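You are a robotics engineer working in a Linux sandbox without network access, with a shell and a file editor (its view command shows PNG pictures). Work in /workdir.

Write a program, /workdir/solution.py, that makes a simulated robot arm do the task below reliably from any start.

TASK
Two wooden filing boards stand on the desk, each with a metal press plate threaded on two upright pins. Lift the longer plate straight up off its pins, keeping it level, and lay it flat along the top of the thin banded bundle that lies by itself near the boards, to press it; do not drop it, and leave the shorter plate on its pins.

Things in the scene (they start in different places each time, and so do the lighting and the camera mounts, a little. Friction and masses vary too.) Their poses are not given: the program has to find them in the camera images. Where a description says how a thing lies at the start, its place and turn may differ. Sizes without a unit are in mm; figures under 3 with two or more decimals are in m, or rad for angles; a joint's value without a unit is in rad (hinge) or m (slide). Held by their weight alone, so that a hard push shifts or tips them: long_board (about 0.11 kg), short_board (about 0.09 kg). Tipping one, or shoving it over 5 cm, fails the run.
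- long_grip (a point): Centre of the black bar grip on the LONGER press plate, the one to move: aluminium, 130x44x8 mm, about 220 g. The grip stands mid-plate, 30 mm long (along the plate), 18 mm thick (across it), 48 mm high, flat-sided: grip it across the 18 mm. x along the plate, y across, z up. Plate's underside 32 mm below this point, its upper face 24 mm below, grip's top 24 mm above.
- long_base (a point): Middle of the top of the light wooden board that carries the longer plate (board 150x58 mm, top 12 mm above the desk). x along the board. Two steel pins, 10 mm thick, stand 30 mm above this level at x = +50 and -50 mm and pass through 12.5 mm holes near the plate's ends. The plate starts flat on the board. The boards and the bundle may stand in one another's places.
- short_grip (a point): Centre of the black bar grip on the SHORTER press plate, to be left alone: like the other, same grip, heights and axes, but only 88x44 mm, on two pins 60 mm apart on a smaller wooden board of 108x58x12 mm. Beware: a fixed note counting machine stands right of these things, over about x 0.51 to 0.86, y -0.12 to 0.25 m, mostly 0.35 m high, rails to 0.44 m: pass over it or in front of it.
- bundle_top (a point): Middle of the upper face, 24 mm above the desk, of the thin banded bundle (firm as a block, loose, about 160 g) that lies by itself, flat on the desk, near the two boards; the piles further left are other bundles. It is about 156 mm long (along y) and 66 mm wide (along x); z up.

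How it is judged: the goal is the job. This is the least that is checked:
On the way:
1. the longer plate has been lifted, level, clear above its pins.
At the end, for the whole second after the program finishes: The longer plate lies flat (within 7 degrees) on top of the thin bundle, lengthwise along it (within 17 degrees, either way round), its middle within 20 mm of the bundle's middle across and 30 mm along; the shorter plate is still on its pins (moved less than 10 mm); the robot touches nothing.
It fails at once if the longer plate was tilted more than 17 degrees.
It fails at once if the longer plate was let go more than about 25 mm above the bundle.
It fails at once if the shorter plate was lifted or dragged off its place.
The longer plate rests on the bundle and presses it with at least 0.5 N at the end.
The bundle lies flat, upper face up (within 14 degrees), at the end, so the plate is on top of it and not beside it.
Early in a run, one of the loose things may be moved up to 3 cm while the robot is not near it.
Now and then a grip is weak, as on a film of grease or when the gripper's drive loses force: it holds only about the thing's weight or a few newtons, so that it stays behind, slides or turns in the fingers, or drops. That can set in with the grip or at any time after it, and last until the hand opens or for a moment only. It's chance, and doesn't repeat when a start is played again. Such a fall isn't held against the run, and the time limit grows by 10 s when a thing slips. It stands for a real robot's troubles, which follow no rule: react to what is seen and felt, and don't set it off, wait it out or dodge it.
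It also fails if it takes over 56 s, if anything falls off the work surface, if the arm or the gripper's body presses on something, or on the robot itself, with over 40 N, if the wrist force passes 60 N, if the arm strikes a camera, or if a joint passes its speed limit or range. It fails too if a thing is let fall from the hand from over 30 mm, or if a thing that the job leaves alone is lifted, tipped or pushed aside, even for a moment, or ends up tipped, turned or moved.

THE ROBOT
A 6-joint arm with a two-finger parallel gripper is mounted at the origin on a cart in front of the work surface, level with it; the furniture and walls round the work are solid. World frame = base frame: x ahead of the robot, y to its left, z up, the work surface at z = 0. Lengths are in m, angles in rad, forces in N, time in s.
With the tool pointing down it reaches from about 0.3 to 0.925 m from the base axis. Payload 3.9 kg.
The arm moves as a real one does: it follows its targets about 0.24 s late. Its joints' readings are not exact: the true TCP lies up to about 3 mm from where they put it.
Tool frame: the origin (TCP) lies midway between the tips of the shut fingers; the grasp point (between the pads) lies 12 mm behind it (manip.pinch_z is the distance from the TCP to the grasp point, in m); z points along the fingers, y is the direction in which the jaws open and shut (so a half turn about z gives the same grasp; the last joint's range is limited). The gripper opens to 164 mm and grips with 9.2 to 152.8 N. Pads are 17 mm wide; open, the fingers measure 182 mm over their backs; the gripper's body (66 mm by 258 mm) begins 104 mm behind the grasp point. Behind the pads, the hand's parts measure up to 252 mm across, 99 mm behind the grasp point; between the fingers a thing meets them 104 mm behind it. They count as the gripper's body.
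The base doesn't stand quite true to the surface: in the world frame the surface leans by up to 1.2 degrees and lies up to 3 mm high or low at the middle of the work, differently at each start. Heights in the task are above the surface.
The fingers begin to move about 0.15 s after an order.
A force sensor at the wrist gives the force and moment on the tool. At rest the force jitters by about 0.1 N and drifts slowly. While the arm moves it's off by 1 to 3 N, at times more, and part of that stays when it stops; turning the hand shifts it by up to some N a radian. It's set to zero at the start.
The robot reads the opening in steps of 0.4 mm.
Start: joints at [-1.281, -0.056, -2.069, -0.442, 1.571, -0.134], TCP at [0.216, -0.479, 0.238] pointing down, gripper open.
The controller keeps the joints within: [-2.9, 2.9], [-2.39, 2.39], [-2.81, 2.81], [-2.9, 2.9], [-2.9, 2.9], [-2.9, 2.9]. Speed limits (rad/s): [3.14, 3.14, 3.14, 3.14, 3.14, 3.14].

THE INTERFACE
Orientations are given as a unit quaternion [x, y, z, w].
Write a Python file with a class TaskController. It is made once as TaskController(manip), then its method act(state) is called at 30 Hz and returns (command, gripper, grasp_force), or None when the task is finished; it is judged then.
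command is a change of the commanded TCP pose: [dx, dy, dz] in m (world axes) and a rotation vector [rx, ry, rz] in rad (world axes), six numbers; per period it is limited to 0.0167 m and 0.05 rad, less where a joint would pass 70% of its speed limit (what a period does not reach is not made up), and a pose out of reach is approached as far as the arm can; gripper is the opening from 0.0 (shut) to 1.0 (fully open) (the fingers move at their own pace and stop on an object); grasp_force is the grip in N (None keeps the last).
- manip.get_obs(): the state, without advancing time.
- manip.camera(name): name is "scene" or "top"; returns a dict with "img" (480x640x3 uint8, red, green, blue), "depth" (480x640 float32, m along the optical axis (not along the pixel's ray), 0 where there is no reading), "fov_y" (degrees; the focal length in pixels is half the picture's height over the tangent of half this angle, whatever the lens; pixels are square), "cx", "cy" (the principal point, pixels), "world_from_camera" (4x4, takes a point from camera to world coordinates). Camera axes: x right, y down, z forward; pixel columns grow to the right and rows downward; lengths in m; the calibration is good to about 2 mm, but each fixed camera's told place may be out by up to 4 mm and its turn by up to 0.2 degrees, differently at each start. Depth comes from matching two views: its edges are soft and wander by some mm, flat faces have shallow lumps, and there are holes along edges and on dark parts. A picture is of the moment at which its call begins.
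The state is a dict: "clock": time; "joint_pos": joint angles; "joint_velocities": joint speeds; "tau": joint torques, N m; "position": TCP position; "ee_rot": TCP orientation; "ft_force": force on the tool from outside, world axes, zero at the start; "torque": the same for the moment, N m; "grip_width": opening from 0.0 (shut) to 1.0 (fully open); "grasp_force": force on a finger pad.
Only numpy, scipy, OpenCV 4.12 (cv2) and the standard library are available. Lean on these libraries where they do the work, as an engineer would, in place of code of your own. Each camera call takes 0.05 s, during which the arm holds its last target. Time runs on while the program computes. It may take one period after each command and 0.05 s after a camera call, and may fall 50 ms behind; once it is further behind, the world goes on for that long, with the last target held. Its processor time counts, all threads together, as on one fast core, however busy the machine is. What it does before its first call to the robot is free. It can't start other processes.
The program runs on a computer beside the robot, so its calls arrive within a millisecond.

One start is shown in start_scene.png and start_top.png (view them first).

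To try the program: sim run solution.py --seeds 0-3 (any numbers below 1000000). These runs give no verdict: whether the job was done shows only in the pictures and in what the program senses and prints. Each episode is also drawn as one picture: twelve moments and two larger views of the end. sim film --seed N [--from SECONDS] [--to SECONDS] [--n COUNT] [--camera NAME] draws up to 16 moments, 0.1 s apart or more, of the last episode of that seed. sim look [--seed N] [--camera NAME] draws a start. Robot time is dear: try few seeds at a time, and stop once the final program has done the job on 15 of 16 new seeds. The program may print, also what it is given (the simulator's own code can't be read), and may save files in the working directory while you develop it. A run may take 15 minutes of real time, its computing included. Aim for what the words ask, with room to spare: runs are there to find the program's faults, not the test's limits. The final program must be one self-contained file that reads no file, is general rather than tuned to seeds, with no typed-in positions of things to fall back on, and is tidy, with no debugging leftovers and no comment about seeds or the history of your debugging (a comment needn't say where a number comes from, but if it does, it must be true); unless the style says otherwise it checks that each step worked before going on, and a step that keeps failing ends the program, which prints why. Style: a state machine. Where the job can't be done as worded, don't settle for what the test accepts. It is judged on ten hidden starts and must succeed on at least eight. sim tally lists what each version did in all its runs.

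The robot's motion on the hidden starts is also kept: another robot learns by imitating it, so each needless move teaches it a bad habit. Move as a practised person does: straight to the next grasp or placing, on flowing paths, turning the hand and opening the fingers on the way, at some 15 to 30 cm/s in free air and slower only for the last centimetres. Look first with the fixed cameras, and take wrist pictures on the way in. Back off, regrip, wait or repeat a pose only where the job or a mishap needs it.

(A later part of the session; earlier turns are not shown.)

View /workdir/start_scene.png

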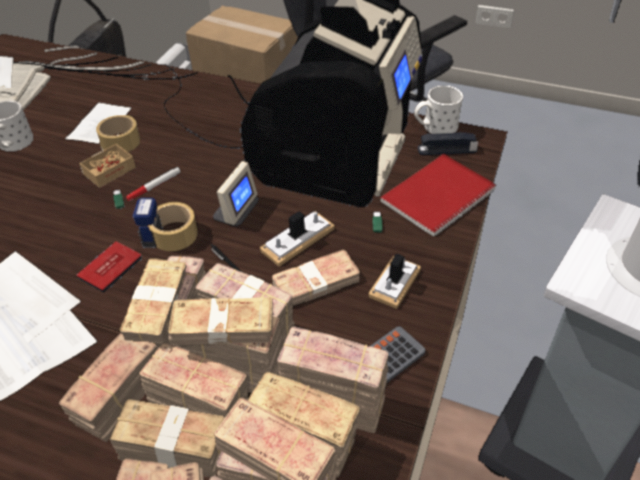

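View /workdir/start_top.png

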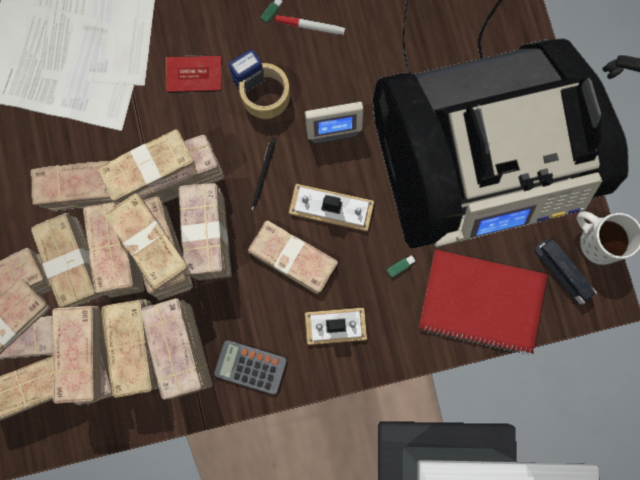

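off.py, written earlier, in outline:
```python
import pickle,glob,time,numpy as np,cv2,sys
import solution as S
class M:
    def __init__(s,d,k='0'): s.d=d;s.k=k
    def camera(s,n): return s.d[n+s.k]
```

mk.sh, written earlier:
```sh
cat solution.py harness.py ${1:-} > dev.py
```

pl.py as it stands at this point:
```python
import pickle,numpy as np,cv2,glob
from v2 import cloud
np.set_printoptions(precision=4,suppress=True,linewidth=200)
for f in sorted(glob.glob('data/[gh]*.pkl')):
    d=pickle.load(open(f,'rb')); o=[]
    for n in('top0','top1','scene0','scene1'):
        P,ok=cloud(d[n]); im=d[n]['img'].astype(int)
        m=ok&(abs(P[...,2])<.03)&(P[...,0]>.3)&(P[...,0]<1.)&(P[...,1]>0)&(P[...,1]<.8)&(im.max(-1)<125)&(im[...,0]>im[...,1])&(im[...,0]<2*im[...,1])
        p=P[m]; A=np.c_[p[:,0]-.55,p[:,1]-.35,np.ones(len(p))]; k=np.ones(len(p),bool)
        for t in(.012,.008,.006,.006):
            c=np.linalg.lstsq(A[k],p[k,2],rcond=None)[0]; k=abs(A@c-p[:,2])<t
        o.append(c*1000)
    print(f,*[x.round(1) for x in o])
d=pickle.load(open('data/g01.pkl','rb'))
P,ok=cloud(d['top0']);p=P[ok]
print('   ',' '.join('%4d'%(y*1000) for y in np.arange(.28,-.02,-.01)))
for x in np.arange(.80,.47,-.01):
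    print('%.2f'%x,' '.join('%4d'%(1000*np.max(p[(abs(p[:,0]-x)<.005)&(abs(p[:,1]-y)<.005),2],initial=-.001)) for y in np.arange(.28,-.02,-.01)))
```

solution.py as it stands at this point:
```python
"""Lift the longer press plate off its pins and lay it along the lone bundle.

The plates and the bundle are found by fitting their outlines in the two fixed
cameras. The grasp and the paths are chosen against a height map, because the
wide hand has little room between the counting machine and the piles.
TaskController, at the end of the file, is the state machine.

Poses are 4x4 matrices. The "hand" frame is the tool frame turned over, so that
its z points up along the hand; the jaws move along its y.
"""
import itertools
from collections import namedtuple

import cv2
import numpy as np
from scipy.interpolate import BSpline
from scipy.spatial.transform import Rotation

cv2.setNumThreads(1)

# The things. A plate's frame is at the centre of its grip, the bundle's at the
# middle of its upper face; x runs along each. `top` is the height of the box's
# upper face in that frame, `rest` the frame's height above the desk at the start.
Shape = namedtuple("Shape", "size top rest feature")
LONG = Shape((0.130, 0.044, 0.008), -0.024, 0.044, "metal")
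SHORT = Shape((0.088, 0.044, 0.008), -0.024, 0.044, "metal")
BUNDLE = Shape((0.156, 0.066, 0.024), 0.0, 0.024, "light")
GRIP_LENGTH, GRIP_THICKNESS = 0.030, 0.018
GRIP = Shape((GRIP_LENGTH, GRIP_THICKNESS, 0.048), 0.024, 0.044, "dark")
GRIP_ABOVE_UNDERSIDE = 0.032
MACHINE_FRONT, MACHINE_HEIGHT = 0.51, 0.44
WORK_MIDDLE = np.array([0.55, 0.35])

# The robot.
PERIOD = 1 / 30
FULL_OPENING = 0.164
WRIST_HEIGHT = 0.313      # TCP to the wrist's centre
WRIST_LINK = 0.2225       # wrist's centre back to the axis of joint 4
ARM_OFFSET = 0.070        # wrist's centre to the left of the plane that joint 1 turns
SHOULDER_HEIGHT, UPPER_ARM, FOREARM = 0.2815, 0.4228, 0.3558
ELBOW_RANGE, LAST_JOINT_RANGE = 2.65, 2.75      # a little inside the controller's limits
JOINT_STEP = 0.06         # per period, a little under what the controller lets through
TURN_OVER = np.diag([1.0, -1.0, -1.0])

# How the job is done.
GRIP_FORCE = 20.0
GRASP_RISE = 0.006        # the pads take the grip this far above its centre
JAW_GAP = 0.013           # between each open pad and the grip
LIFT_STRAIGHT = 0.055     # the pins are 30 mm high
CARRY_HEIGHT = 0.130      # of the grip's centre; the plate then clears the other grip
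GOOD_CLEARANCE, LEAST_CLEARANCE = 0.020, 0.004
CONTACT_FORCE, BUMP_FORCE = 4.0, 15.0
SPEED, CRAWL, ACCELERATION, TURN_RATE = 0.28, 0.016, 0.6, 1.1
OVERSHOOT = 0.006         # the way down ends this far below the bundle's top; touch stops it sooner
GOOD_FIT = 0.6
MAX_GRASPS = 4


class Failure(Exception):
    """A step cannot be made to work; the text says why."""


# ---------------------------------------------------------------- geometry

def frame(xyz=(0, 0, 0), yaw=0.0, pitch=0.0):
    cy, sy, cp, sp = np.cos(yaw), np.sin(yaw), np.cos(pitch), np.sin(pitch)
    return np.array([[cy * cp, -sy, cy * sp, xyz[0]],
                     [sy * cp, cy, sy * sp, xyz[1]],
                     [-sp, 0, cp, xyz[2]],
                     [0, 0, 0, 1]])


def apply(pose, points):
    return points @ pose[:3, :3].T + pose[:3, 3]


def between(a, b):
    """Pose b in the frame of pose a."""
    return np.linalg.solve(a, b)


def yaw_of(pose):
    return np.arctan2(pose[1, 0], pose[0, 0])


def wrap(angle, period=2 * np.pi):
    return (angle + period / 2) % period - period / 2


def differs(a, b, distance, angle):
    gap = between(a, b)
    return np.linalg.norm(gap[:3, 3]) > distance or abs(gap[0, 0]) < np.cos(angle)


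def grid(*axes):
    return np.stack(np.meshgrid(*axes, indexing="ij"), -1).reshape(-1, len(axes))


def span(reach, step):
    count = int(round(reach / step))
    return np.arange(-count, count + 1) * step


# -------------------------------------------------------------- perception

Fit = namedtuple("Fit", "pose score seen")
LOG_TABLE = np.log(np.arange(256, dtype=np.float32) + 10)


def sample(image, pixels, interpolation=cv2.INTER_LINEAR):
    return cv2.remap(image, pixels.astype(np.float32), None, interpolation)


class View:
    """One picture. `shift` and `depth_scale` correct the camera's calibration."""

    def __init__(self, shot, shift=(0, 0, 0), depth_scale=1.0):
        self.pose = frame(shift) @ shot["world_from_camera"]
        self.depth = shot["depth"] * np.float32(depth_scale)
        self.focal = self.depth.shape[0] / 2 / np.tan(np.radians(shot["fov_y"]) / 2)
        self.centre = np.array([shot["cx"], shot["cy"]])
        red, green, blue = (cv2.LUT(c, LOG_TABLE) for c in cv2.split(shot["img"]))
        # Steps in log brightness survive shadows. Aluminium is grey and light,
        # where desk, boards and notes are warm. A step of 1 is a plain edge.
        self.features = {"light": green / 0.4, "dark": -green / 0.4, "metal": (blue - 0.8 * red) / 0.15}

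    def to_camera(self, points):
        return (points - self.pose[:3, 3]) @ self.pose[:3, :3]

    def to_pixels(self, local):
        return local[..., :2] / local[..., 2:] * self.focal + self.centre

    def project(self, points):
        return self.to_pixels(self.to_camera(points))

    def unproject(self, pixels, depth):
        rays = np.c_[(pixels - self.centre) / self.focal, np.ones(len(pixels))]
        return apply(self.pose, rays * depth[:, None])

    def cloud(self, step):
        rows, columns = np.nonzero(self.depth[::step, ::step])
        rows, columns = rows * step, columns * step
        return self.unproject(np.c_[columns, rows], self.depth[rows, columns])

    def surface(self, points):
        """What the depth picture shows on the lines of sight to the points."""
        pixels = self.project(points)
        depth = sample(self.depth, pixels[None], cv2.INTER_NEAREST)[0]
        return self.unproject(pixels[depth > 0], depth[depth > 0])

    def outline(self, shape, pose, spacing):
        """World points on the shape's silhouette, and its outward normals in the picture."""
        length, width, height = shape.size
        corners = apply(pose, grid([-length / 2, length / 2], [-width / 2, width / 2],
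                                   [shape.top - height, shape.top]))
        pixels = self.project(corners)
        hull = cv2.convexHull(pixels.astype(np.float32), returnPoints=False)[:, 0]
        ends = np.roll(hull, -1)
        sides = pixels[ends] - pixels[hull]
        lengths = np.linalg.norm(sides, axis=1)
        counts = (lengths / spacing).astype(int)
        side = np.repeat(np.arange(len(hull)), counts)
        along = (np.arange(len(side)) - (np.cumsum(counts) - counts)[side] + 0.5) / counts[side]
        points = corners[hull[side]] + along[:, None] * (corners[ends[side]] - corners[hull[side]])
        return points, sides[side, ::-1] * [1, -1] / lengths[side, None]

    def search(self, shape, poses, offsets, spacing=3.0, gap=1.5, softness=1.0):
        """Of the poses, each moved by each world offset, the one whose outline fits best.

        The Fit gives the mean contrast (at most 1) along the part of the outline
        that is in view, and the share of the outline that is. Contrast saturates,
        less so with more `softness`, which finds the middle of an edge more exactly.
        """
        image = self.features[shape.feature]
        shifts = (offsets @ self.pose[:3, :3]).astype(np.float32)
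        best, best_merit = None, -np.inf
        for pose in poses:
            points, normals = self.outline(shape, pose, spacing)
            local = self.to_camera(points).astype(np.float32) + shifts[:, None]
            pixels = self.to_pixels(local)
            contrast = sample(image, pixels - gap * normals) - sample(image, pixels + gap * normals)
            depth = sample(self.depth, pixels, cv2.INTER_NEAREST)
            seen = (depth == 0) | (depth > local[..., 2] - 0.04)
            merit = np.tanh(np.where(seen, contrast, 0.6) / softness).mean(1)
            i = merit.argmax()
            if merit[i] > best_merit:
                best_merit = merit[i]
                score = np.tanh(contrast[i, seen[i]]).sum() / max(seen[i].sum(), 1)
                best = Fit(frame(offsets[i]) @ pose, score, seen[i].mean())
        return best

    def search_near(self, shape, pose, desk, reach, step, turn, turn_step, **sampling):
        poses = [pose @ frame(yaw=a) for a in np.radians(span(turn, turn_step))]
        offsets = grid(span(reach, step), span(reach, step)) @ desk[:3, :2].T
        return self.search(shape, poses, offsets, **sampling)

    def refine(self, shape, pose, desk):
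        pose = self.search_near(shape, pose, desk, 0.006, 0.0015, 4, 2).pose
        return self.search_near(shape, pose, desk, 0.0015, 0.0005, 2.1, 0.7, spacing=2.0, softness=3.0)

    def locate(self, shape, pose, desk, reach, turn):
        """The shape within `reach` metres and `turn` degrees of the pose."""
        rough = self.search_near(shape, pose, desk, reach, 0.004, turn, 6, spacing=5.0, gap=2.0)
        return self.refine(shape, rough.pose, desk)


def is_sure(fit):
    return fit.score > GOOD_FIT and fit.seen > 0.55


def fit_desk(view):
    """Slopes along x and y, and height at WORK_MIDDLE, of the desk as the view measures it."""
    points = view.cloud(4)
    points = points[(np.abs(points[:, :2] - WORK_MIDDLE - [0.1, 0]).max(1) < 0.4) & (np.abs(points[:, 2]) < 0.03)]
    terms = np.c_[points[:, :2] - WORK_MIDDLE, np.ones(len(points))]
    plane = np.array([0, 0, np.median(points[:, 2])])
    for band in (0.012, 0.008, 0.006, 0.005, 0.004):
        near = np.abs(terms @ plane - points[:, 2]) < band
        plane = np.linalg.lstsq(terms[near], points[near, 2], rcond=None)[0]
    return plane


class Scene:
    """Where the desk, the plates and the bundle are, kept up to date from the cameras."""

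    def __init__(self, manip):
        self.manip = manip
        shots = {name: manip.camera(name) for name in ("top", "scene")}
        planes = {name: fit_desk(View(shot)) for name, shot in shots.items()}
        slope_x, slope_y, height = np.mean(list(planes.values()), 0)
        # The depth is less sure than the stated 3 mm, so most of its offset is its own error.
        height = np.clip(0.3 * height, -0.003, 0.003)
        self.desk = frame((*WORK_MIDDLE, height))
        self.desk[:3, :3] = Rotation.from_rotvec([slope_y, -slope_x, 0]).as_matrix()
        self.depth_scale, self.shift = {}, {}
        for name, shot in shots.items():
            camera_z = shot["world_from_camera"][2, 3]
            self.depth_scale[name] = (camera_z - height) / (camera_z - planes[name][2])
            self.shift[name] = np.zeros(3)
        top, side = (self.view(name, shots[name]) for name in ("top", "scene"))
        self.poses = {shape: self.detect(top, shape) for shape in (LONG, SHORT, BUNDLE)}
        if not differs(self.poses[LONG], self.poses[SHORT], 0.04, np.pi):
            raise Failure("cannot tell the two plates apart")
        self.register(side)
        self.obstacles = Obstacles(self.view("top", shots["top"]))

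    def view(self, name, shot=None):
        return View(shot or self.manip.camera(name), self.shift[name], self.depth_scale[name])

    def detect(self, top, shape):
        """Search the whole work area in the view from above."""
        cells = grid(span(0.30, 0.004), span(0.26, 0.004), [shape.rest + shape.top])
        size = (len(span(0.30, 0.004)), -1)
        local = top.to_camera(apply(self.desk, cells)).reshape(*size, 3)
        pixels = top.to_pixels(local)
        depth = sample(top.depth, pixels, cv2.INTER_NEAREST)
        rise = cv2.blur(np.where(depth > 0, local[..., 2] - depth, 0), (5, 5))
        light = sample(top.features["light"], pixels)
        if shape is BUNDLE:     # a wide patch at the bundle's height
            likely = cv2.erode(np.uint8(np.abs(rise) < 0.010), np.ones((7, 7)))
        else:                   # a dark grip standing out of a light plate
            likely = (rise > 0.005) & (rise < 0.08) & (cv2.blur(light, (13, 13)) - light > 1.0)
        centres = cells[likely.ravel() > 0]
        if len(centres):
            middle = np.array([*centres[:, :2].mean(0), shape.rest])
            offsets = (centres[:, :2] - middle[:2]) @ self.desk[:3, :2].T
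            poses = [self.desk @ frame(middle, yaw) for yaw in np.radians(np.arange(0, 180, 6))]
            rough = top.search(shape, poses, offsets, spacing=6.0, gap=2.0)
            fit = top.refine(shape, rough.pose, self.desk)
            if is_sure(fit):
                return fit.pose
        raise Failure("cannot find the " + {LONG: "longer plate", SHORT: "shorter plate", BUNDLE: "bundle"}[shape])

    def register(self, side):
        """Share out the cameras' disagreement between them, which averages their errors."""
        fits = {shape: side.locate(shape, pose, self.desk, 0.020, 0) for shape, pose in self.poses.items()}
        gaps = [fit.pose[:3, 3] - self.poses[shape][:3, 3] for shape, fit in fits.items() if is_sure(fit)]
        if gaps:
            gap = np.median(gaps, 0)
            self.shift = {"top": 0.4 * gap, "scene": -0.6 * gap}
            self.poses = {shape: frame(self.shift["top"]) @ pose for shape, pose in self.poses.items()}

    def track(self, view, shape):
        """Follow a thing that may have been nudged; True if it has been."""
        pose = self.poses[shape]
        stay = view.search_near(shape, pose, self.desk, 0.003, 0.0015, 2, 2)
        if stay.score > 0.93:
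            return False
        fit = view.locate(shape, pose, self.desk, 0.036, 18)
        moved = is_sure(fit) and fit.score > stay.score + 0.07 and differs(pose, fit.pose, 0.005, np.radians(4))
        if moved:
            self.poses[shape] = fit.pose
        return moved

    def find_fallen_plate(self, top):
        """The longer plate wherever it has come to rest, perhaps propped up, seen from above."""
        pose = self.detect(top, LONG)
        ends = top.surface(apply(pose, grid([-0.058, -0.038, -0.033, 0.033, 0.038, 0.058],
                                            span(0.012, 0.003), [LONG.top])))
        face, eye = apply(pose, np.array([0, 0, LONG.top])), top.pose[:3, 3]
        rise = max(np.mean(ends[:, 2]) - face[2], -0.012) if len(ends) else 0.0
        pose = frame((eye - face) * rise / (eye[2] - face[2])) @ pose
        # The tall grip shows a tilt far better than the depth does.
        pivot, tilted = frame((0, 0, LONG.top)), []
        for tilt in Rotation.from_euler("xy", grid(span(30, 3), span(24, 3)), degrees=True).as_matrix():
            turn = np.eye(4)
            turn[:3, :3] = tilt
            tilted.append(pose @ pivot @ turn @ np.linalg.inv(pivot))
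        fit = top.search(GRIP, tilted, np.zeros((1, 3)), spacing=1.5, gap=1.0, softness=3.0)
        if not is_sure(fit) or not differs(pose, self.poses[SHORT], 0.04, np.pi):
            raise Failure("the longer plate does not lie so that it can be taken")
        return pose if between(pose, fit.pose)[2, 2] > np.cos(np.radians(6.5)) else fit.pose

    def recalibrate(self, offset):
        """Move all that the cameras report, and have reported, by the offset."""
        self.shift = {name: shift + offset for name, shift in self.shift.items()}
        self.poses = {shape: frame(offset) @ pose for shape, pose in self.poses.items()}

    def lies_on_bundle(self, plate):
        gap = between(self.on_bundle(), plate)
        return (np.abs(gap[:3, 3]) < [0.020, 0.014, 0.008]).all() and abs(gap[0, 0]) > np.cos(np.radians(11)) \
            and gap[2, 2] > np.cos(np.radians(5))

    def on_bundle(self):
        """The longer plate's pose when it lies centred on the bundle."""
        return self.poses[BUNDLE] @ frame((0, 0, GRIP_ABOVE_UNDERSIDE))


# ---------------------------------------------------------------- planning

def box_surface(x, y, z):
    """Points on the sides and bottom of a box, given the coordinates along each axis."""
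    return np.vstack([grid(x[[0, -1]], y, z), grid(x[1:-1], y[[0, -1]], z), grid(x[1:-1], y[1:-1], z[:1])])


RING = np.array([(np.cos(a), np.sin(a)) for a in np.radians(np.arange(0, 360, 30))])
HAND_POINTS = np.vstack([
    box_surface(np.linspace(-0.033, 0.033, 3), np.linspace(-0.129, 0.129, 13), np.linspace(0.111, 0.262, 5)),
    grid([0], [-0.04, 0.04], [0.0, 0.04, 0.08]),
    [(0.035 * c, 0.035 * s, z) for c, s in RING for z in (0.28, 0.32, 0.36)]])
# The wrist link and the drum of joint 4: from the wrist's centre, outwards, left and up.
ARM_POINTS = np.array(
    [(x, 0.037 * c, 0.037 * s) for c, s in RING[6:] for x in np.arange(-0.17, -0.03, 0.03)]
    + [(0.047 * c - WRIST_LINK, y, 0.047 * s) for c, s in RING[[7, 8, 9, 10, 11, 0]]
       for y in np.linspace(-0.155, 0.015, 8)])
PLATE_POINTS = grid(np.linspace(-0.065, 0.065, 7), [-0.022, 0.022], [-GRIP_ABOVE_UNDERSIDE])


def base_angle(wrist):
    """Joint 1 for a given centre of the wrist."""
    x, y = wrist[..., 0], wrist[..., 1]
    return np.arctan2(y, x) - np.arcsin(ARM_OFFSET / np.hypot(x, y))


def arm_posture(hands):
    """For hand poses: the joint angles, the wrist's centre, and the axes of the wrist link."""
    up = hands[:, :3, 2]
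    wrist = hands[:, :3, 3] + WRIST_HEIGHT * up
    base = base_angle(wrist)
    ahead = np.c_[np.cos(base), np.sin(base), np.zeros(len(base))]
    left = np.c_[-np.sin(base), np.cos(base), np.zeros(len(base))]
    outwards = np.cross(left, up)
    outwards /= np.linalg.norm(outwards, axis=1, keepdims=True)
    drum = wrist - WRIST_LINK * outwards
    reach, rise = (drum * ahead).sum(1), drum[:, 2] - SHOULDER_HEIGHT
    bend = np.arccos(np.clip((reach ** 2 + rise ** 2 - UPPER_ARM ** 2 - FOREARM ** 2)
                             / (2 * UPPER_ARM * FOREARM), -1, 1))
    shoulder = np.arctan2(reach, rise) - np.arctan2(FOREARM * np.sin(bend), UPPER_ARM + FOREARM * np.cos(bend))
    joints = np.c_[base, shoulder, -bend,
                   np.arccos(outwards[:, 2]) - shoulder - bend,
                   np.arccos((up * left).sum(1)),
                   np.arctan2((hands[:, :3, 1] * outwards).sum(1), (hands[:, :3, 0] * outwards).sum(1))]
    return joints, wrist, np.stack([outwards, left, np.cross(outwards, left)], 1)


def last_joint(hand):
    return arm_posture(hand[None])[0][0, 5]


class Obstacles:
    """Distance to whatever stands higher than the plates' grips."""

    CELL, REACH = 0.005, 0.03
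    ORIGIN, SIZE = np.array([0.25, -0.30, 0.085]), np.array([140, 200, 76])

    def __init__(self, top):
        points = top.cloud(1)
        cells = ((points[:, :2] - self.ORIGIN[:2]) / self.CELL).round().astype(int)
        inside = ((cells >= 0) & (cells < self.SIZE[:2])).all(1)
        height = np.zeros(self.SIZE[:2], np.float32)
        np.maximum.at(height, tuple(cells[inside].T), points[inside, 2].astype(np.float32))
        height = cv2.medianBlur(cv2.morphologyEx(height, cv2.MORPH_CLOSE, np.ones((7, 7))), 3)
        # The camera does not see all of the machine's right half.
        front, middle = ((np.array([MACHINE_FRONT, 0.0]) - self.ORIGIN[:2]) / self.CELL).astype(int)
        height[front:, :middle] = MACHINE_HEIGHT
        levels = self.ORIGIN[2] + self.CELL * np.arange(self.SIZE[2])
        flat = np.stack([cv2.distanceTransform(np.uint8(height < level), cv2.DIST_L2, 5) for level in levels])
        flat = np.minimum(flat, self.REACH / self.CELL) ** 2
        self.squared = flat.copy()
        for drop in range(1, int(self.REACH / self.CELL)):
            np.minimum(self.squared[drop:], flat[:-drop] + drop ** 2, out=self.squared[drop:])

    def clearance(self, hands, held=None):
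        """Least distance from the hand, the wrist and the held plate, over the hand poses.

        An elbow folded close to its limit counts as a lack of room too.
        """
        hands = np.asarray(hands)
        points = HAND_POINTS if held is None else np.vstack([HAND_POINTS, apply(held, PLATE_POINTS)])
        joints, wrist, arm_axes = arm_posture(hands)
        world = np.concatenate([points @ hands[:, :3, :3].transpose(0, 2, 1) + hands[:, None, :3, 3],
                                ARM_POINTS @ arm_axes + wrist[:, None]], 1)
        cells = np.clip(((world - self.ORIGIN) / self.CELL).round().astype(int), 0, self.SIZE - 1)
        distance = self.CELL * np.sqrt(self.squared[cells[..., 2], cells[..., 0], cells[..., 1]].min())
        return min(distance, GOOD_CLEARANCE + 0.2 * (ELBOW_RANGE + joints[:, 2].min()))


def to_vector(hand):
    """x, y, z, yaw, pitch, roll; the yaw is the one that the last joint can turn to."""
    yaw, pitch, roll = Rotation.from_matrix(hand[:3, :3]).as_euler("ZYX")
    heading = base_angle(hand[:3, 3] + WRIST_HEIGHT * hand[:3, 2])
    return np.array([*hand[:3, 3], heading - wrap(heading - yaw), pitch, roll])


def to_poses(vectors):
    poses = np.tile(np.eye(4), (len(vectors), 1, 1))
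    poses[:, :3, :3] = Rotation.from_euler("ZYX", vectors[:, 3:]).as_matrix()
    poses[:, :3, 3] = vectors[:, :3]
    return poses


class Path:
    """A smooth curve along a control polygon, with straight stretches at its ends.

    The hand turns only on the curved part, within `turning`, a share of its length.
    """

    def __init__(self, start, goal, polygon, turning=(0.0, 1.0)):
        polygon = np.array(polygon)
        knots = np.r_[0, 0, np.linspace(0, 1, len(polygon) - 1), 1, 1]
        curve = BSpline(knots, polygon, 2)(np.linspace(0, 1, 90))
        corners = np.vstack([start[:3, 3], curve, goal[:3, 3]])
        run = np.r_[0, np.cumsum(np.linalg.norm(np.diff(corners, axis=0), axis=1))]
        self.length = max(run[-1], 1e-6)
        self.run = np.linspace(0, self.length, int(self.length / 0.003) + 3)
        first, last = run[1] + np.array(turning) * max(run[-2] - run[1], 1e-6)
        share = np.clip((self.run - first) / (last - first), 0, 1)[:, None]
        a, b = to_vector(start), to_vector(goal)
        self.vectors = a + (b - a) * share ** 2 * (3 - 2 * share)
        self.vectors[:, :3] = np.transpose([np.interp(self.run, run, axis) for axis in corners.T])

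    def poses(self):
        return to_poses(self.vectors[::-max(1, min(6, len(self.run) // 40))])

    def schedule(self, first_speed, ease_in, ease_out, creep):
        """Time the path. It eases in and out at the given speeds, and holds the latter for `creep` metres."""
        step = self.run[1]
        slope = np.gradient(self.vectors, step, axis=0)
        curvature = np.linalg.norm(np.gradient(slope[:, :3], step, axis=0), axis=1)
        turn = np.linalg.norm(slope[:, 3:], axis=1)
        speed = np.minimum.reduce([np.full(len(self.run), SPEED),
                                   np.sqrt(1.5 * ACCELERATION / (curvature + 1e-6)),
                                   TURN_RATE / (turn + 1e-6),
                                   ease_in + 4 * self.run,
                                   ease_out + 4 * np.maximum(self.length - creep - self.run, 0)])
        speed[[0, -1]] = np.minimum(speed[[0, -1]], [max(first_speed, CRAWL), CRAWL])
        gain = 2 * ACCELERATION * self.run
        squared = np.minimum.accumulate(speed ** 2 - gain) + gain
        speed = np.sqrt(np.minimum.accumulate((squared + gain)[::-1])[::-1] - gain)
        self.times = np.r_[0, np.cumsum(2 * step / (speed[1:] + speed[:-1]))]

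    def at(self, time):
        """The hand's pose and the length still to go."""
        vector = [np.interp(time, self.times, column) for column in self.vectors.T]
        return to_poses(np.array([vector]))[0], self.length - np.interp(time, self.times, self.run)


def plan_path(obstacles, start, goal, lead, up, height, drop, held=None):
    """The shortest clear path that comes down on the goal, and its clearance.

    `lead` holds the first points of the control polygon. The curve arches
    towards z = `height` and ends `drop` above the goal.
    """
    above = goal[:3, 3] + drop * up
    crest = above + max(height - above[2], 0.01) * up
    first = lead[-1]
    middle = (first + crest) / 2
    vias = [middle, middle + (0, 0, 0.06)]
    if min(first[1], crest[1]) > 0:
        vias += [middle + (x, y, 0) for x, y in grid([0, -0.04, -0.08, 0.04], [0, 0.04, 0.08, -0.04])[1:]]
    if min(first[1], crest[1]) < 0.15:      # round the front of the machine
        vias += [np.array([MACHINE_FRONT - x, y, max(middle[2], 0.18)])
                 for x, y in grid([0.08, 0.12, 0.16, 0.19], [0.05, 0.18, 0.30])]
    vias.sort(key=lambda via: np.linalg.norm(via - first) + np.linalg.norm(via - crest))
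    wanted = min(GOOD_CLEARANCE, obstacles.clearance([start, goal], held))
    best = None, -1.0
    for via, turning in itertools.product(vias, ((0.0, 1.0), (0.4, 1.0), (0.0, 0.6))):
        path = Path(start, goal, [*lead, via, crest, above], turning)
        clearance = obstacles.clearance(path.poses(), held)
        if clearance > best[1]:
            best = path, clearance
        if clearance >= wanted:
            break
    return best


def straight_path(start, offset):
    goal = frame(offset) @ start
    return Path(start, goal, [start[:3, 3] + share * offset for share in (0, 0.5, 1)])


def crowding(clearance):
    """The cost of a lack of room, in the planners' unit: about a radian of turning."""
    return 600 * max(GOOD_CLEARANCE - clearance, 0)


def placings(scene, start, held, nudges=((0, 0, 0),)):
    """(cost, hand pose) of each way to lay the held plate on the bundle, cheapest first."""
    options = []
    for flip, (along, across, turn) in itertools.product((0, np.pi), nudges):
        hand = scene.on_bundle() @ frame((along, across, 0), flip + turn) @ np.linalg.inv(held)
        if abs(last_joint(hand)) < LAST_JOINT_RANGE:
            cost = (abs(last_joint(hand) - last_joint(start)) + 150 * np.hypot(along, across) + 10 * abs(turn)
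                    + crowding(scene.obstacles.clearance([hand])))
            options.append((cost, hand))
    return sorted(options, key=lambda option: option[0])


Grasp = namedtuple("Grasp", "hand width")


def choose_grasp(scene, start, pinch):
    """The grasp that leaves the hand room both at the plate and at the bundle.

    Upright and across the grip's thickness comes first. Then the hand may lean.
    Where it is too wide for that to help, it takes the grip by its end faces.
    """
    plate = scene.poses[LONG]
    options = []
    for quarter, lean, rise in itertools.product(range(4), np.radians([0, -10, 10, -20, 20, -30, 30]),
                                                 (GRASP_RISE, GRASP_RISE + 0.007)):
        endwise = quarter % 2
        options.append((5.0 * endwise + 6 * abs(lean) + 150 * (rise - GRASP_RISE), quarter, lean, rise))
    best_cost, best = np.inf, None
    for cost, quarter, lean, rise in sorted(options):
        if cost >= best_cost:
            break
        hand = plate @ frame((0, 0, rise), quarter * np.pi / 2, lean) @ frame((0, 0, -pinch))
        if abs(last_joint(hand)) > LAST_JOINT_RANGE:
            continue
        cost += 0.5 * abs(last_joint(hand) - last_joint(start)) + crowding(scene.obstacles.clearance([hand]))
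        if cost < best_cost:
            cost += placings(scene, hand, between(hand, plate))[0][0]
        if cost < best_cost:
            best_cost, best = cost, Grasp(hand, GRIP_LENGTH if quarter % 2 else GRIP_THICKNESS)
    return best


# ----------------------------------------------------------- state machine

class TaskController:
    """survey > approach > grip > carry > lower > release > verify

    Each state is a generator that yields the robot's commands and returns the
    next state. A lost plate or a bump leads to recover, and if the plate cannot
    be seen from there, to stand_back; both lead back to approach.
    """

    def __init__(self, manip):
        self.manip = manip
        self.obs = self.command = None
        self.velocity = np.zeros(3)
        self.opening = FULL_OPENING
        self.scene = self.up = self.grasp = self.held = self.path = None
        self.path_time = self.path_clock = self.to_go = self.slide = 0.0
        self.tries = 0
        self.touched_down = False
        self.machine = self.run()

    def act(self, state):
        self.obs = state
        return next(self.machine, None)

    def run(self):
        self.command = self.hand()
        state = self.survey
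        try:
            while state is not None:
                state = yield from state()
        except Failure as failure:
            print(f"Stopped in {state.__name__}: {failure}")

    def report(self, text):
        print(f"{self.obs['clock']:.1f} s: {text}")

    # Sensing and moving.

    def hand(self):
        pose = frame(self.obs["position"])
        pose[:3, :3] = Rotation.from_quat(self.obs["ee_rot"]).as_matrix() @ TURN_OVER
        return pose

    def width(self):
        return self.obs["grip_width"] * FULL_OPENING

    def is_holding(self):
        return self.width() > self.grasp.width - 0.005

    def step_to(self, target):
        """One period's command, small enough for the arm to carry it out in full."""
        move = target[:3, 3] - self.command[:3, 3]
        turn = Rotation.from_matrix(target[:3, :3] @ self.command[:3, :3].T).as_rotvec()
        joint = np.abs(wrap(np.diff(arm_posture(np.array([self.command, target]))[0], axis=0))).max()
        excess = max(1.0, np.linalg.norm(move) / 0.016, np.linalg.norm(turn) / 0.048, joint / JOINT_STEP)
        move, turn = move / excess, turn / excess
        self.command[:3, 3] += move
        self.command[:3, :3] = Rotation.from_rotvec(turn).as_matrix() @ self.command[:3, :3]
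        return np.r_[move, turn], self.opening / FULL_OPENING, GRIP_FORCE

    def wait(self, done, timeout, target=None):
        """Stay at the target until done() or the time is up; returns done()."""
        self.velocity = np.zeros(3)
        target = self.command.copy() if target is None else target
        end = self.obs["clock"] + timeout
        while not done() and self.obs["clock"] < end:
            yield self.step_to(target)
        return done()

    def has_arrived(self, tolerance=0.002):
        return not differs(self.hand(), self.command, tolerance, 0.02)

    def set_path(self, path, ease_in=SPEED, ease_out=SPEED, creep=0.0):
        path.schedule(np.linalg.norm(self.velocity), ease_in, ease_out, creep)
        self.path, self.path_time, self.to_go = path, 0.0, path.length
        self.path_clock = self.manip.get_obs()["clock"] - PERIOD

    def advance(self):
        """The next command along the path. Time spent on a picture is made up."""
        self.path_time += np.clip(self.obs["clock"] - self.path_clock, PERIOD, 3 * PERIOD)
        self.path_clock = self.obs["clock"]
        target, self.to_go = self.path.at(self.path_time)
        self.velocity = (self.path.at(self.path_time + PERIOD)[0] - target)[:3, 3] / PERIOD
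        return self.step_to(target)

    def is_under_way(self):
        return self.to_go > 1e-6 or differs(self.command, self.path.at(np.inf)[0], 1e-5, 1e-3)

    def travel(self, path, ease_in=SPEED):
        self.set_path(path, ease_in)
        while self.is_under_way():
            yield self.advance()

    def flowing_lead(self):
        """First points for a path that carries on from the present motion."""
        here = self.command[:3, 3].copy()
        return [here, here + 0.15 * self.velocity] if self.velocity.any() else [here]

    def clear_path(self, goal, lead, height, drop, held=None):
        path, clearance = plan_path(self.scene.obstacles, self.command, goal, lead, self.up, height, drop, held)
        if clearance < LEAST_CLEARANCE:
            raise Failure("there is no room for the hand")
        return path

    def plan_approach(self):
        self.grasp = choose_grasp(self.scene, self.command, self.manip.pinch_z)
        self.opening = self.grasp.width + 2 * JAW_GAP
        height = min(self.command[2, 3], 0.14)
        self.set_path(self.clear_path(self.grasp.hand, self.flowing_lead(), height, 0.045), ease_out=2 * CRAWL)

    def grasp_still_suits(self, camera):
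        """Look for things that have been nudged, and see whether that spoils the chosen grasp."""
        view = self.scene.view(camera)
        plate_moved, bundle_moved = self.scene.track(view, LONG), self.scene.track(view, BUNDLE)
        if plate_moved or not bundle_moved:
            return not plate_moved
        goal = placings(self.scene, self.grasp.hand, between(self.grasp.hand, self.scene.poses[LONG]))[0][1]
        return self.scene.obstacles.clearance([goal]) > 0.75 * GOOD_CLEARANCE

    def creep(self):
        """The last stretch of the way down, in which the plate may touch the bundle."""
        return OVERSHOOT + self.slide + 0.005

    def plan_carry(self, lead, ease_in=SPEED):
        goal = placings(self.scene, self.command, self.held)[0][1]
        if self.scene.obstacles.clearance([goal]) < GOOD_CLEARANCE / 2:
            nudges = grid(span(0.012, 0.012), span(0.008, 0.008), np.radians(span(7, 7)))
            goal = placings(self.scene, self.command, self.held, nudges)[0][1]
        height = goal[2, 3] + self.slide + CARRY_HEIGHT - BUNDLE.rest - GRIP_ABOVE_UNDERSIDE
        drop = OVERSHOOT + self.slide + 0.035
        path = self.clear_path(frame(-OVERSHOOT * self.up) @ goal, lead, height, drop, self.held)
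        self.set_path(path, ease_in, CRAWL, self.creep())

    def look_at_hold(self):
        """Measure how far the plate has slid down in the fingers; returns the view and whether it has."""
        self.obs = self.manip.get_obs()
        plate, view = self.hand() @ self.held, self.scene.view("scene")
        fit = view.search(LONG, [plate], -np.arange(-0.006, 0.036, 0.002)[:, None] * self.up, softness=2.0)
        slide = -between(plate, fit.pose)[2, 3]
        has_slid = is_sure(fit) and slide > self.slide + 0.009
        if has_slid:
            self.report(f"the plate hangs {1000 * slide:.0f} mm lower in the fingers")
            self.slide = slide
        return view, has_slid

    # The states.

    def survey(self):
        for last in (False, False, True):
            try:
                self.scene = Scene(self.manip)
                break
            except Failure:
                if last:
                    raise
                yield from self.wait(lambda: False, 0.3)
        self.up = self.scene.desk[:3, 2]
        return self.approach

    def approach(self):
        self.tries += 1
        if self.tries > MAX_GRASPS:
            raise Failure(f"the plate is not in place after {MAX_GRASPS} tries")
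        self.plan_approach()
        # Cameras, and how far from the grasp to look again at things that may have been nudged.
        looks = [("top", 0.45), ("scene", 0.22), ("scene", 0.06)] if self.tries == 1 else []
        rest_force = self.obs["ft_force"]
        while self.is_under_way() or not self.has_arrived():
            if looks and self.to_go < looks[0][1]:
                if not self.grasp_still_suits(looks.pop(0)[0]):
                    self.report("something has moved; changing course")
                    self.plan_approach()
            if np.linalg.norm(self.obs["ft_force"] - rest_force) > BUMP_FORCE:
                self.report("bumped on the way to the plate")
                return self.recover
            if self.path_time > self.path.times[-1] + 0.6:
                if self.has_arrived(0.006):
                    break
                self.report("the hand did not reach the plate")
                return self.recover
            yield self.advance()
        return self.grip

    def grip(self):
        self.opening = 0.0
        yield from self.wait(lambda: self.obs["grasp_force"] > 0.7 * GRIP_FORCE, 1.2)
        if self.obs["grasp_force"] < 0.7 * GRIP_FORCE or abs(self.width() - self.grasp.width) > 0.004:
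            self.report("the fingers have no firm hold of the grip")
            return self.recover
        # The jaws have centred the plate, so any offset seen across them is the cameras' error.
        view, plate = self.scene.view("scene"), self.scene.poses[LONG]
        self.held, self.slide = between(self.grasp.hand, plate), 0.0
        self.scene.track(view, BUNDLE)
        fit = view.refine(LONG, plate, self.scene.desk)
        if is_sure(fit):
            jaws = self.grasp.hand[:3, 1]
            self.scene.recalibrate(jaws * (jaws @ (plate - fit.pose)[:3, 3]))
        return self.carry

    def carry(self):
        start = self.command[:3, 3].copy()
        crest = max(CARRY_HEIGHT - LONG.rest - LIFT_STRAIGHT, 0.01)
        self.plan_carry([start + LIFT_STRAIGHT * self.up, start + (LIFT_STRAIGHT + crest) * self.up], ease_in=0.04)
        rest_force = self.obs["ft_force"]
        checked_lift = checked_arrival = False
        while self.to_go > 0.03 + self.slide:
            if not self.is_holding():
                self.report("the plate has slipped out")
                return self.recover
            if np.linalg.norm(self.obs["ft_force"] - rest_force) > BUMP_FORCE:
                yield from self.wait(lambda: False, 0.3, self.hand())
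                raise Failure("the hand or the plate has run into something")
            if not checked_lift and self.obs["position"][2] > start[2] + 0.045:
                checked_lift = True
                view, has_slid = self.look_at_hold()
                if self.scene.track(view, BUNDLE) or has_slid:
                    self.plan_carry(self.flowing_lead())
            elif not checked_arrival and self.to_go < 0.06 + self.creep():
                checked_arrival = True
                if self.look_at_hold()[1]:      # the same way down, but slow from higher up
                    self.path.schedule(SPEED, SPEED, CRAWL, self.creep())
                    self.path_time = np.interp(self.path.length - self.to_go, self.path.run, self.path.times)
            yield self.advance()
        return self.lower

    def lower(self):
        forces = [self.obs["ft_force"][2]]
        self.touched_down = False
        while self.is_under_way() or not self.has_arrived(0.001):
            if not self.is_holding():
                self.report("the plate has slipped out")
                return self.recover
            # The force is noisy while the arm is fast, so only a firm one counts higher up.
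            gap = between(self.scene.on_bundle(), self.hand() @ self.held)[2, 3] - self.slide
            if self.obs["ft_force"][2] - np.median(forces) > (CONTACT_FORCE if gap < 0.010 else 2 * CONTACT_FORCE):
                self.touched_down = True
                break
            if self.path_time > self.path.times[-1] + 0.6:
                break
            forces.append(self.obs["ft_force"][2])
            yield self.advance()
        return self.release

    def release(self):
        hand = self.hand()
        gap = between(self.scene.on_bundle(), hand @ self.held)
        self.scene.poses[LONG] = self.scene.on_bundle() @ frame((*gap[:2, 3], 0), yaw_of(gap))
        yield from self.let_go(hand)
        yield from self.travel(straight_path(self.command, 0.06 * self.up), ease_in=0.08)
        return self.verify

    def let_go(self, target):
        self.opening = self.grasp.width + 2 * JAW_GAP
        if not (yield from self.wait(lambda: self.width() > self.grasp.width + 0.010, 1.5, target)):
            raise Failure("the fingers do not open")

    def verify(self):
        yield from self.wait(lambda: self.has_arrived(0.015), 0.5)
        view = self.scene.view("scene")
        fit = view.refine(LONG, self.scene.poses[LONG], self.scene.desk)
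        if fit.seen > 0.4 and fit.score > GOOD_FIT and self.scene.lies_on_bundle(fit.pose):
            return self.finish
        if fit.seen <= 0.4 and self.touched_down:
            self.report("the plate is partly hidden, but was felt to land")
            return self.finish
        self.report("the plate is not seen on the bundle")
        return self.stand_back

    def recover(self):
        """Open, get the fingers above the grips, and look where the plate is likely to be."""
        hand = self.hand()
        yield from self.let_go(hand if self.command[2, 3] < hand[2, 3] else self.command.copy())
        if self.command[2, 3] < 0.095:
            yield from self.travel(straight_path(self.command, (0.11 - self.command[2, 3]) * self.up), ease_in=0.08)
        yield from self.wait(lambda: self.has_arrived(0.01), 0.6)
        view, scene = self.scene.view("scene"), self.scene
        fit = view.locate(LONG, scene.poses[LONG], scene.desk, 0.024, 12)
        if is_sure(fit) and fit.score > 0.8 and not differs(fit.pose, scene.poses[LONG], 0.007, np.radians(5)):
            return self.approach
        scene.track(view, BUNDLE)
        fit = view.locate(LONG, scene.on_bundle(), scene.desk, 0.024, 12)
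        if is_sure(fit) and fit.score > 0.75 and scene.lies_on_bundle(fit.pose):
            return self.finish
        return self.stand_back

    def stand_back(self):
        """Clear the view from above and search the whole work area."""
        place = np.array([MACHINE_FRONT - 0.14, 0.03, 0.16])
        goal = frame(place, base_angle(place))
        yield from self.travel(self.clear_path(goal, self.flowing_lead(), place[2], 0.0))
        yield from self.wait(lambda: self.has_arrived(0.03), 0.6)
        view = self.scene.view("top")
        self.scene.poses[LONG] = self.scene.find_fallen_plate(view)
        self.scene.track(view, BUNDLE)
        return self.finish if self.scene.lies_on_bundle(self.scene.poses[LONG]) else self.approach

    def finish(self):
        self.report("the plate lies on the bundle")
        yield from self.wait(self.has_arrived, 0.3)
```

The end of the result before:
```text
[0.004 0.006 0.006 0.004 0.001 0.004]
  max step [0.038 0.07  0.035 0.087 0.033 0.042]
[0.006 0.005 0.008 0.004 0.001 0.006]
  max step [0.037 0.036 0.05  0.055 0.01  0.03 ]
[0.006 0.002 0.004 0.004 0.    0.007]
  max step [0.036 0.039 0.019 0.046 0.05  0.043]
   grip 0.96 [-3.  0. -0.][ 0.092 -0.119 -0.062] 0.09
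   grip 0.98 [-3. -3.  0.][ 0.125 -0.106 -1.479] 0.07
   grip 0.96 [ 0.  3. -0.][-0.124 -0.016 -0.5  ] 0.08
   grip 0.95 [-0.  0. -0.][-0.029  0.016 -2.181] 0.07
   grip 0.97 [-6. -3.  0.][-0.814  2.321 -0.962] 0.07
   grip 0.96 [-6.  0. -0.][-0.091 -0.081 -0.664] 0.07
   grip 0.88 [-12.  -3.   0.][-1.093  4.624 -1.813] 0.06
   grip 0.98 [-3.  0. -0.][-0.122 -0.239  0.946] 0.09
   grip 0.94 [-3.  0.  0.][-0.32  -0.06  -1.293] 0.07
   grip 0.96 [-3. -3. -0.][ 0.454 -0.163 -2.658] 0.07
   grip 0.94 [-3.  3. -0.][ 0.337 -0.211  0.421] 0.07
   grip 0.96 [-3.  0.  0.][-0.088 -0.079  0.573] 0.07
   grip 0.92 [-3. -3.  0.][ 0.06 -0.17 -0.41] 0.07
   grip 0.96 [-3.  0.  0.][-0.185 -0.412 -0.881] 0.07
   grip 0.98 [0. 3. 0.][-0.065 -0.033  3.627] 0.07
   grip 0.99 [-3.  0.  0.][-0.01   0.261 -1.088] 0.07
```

```bash
cd /workdir; python3 - <<'E'
exec(open('ed.py').read())
rep('''        self.features = {"light": green / 0.4, "dark": -green / 0.4, "metal": (blue - 0.8 * red) / 0.15}''','''        self.features = {"light": green / 0.4, "metal": (blue - 0.8 * red) / 0.15,
                         "dark": shot["img"][..., 1] / np.float32(-40)}''')
save()
E
cat > t2.py <<'E'
import pickle,glob,time,numpy as np, solution as S
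from off import M
np.set_printoptions(precision=1,suppress=True,linewidth=200)
_s=S.View.search
def se(self,shape,poses,o,**k):
    f=_s(self,shape,poses,o,**k)
    if shape is S.GRIP: print('   grip %.2f'%f.score,S.Rotation.from_matrix(S.between(poses[len(poses)//2],f.pose)[:3,:3]).as_euler('xyz',degrees=True).round(0),end='')
    return f
S.View.search=se
for f in sorted(glob.glob('data/[gh]*.pkl')):
    d=pickle.load(open(f,'rb')); sc=S.Scene(M(d)); t=time.time(); p=sc.find_fallen_plate(sc.view('top',d['top1'])); print(S.between(sc.poses[S.LONG],p)[:3,3]*1e3,'%.2f'%(time.time()-t))
E
python3 t2.py
cat > inj_drop.py <<'E'
def inject(s,r):
    if s.tries==1 and s.name=='carry' and not hasattr(s,'t0') and s.to_go<s.path.length*.52: s.t0=s.obs['clock']
    if hasattr(s,'t0') and s.obs['clock']<s.t0+.1: return r[0],(s.grasp.width+.008)/.164,r[2]
    return r
TaskController.inject=inject
E
cat > inj_slide.py <<'E'
def inject(s,r):
    if s.tries==1 and s.name=='carry':
        s.t0=getattr(s,'t0',s.obs['clock'])
        if s.obs['clock']<s.t0+.30: return r[0],(s.grasp.width+.002)/.164,r[2]
    return r
TaskController.inject=inject
E
sh mk.sh inj_slide.py; sim run dev.py --seeds 39,11 | grep -v drawn;  sh mk.sh inj_drop.py; sim run dev.py --seeds 3,4,12,15
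```

```text
   grip 0.89 [-3.  0. -0.][ 0.1 -0.1 -0.1] 0.07
   grip 0.95 [-3. -3.  0.][ 0.1 -0.1 -1.5] 0.07
   grip 0.90 [0. 6. 0.][-0.1 -0.  -0.5] 0.07
   grip 0.97 [-0.  0. -0.][-0.   0.  -2.2] 0.07
   grip 0.91 [-3.  0. -0.][ 0.4 -0.2 -0.8] 0.07
   grip 0.94 [-3.  0. -0.][-0.1 -0.1 -0.7] 0.07
   grip 0.91 [-12.  -3.   0.][-1.1  4.6 -1.8] 0.06
   grip 0.97 [-3.  0. -0.][-0.1 -0.2  0.9] 0.07
   grip 0.86 [-3.  0.  0.][-0.3 -0.1 -1.3] 0.07
   grip 0.94 [ 0.  0. -0.][ 0.5 -0.2 -2.7] 0.07
   grip 0.93 [-6.  3.  0.][1.6 2.3 0.3] 0.07
   grip 0.90 [-3.  0.  0.][-0.1 -0.1  0.6] 0.06
   grip 0.88 [-3.  0.  0.][ 0.1 -0.2 -0.4] 0.07
   grip 0.92 [-3.  0.  0.][-0.2 -0.4 -0.9] 0.06
   grip 0.92 [-3.  6.  0.][2.4 1.2 3.5] 0.07
   grip 0.94 [-0.  0.  0.][-0.   0.3 -1.1] 0.07
seed 39: ran (13.24 s, 0.16 s of it while the program computed)
  peaks (forces smoothed over 0.04 s; joint_speed as a share of its limit): {'wrist_N': 14.55, 'joint_speed': 0.33}
  printed:
       grasp w 0.018 [ 0.359  0.264  0.036  1.581  0.163 -0.015] clr 0.030
       moved 0.156 [ -0.5 -28.5  -0.3] -0.0
       recal [-0. -0. -0.]
       inhand 0.93 0.87 [ -0.  -0. -20.] tilt 0
    5.5 s: the plate hangs 20 mm lower in the fingers
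    5.6 s: the plate has slipped out
       grasp w 0.018 [ 0.359  0.266  0.036  1.583 -0.012 -0.014] clr 0.030
       recal [-0. -0. -0.]
       inhand 0.93 0.87 [-0. -0. -2.] tilt 0
       inhand 0.79 0.93 [-0. -0.  0.] tilt 0
       touched True dz 0.9 clr 0.029
       onbundle [2.6 1.7 0. ] 1.4
    11.6 s: the plate lies on the bundle
       id 309011 survey@0.0 approach@0.0 grip@4.4 carry@4.8 recover@5.6 approach@6.0 grip@7.4 carry@7.8 lower@9.8 release@10.7 verify@11.6 finish@11.6
       peak {'carry': 5, 'release': 17} q3 -2.59 end err [ 0.1 -0.4 -1.6]
seed 11: ran (10.45 s, 0.18 s of it while the program computed)
  peaks (forces smoothed over 0.04 s; joint_speed as a share of its limit): {'wrist_N': 16.74, 'joint_speed': 0.3}
  printed:
       moved 0.156 [-12.5 -22.    0.1] -0.0
       grasp w 0.018 [ 0.516  0.359  0.036  1.326  0.005 -0.006] clr 0.030
       recal [ 5.1 -1.3  0. ]
       inhand 0.89 0.92 [ -0.  -0. -22.] tilt 0
    6.0 s: the plate hangs 22 mm lower in the fingers
       inhand 0.87 0.87 [ -0.   0. -24.] tilt 0
       touched True dz 21.4 clr 0.030
       onbundle [ 1.2 -0.9  0. ] 0.1
    8.8 s: the plate lies on the bundle
       id 306548 survey@0.0 approach@0.0 grip@4.9 carry@5.3 lower@6.9 release@8.0 verify@8.8 finish@8.8
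       peak {'carry': 5, 'release': 20} q3 -2.51 end err [ 0.1 -0.6 -1.6]
2 run
seed 3: ran (10.87 s, 0.17 s of it while the program computed)
  peaks (forces smoothed over 0.04 s; joint_speed as a share of its limit): {'wrist_N': 6.6, 'joint_speed': 0.28}
  printed:
       moved 0.156 [21.  -8.   0.4] -0.0
       grasp w 0.018 [ 0.389  0.321  0.034  1.361 -0.004 -0.019] clr 0.030
       recal [ 0.7 -0.1  0. ]
       inhand 0.91 0.85 [-0. -0. -2.] tilt 0
    6.2 s: the plate has slipped out
    STOPPED stand_back the longer plate does not lie so that it can be taken
       id 312153 survey@0.0 approach@0.0 grip@4.4 carry@4.8 recover@6.2 stand_back@6.6
       peak {'recover': 7} q3 -2.58 end err [-0.2  6.7  3.7]
seed 4: ran (17.87 s, 0.38 s of it while the program computed)
  peaks (forces smoothed over 0.04 s; joint_speed as a share of its limit): {'wrist_N': 3.75, 'joint_speed': 0.33}
  printed:
       moved 0.156 [17.5 -8.5 -0.3] -0.0
       grasp w 0.018 [0.608 0.368 0.038 1.117 0.006 0.013] clr 0.030
       recal [ 1.6 -0.8 -0. ]
       inhand 0.89 0.79 [-0. -0. -2.] tilt 0
    6.8 s: the plate has slipped out
       fallen [0.552 0.367] z 43.5 [90.  9.  3.]
       onbundle [ -0.9 -72.5 -12.5] -22.0
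       grasp w 0.018 [0.552 0.366 0.038 1.573 0.157 0.067] clr 0.030
       recal [ 0.5 -0.  -0. ]
       inhand 0.96 0.81 [ 0.9 -0.3 -5.9] tilt 0
       inhand 0.91 0.84 [ 0.3 -0.1 -4. ] tilt 0
       touched True dz 3.2 clr 0.030
       onbundle [ 0.1  1.2 -0. ] -0.0
    16.3 s: the plate lies on the bundle
       id 357246 survey@0.0 approach@0.0 grip@5.1 carry@5.5 recover@6.8 stand_back@7.3 approach@9.7 grip@12.8 carry@13.2 lower@14.6 release@15.4 verify@16.2 finish@16.3
       peak {'approach': 5, 'carry': 6, 'stand_back': 6} q3 -2.54 end err [ 0.  -0.4 -1.6]
seed 12: ran (18.68 s, 0.33 s of it while the program computed)
  peaks (forces smoothed over 0.04 s; joint_speed as a share of its limit): {'wrist_N': 12.5, 'joint_speed': 0.37}
  printed:
       moved 0.156 [-13.    9.5  -0.3] -0.0
       grasp w 0.018 [ 0.468  0.308  0.038  1.628  0.01  -0.012] clr 0.030
       recal [0.9 0.1 0. ]
       inhand 0.92 0.80 [-0. -0. -2.] tilt 0
       inhand 0.03 0.94 [ 0. -0.  6.] tilt 0
    7.1 s: the plate has slipped out
       fallen [0.534 0.341] z 32.0 [92.  0.  0.]
       onbundle [-11.2  66.  -24. ] 0.6
       grasp w 0.018 [ 0.535  0.341  0.027  1.606  0.01  -0.013] clr 0.030
       recal [0.4 0.  0. ]
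       inhand 0.84 0.88 [-0. -0. -4.] tilt 0
       inhand 0.88 0.85 [ 0. -0.  0.] tilt 0
       touched True dz 0.9 clr 0.030
       onbundle [ 1.1 -3.5  0. ] -0.0
    17.1 s: the plate lies on the bundle
       id 302489 survey@0.0 approach@0.0 grip@5.4 carry@5.8 recover@7.1 stand_back@7.5 approach@10.4 grip@13.4 carry@13.8 lower@15.2 release@16.2 verify@17.1 finish@17.1
       peak {'release': 15} q3 -2.54 end err [ 0.3 -0.9 -1.6]
seed 15: ran (19.03 s, 0.27 s of it while the program computed)
  peaks (forces smoothed over 0.04 s; joint_speed as a share of its limit): {'wrist_N': 17.76, 'joint_speed': 0.29}
  printed:
       moved 0.156 [18.5 21.   0.4] -0.0
       grasp w 0.018 [ 0.612  0.323  0.037  1.594 -0.016 -0.002] clr 0.030
       recal [3.5 0.1 0. ]
       inhand 0.86 0.92 [-0. -0. -4.] tilt 0
    7.5 s: the plate has slipped out
       fallen [0.49  0.296] z 36.6 [89.  3. -9.]
       onbundle [  5.2 -91.8 -19.4] -13.3
       grasp w 0.018 [ 0.491  0.295  0.029  1.548  0.036 -0.159] clr 0.030
       recal [ 4.9 -0.1  0.8]
       inhand 0.77 0.81 [ 0.  0. -0.] tilt 0
       inhand 0.58 0.91 [-0.1 -0.4  6. ] tilt 0
       touched True dz 1.6 clr 0.030
       onbundle [ 3.1 -8.5  0. ] -0.1
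    17.4 s: the plate lies on the bundle
       id 312631 survey@0.0 approach@0.0 grip@5.7 carry@6.1 recover@7.5 stand_back@7.9 approach@10.6 grip@13.8 carry@14.2 lower@15.6 release@16.5 verify@17.4 finish@17.4
       peak {'carry': 5, 'recover': 8, 'release': 22} q3 -2.54 end err [-0.  -0.5 -1.7]
seed 3 drawn, picture: /workdir/pics/film_41_3.png
seed 4 drawn, picture: /workdir/pics/film_41_4.png
seed 12 drawn, picture: /workdir/pics/film_41_12.png
seed 15 drawn, picture: /workdir/pics/film_41_15.png
4 run
```

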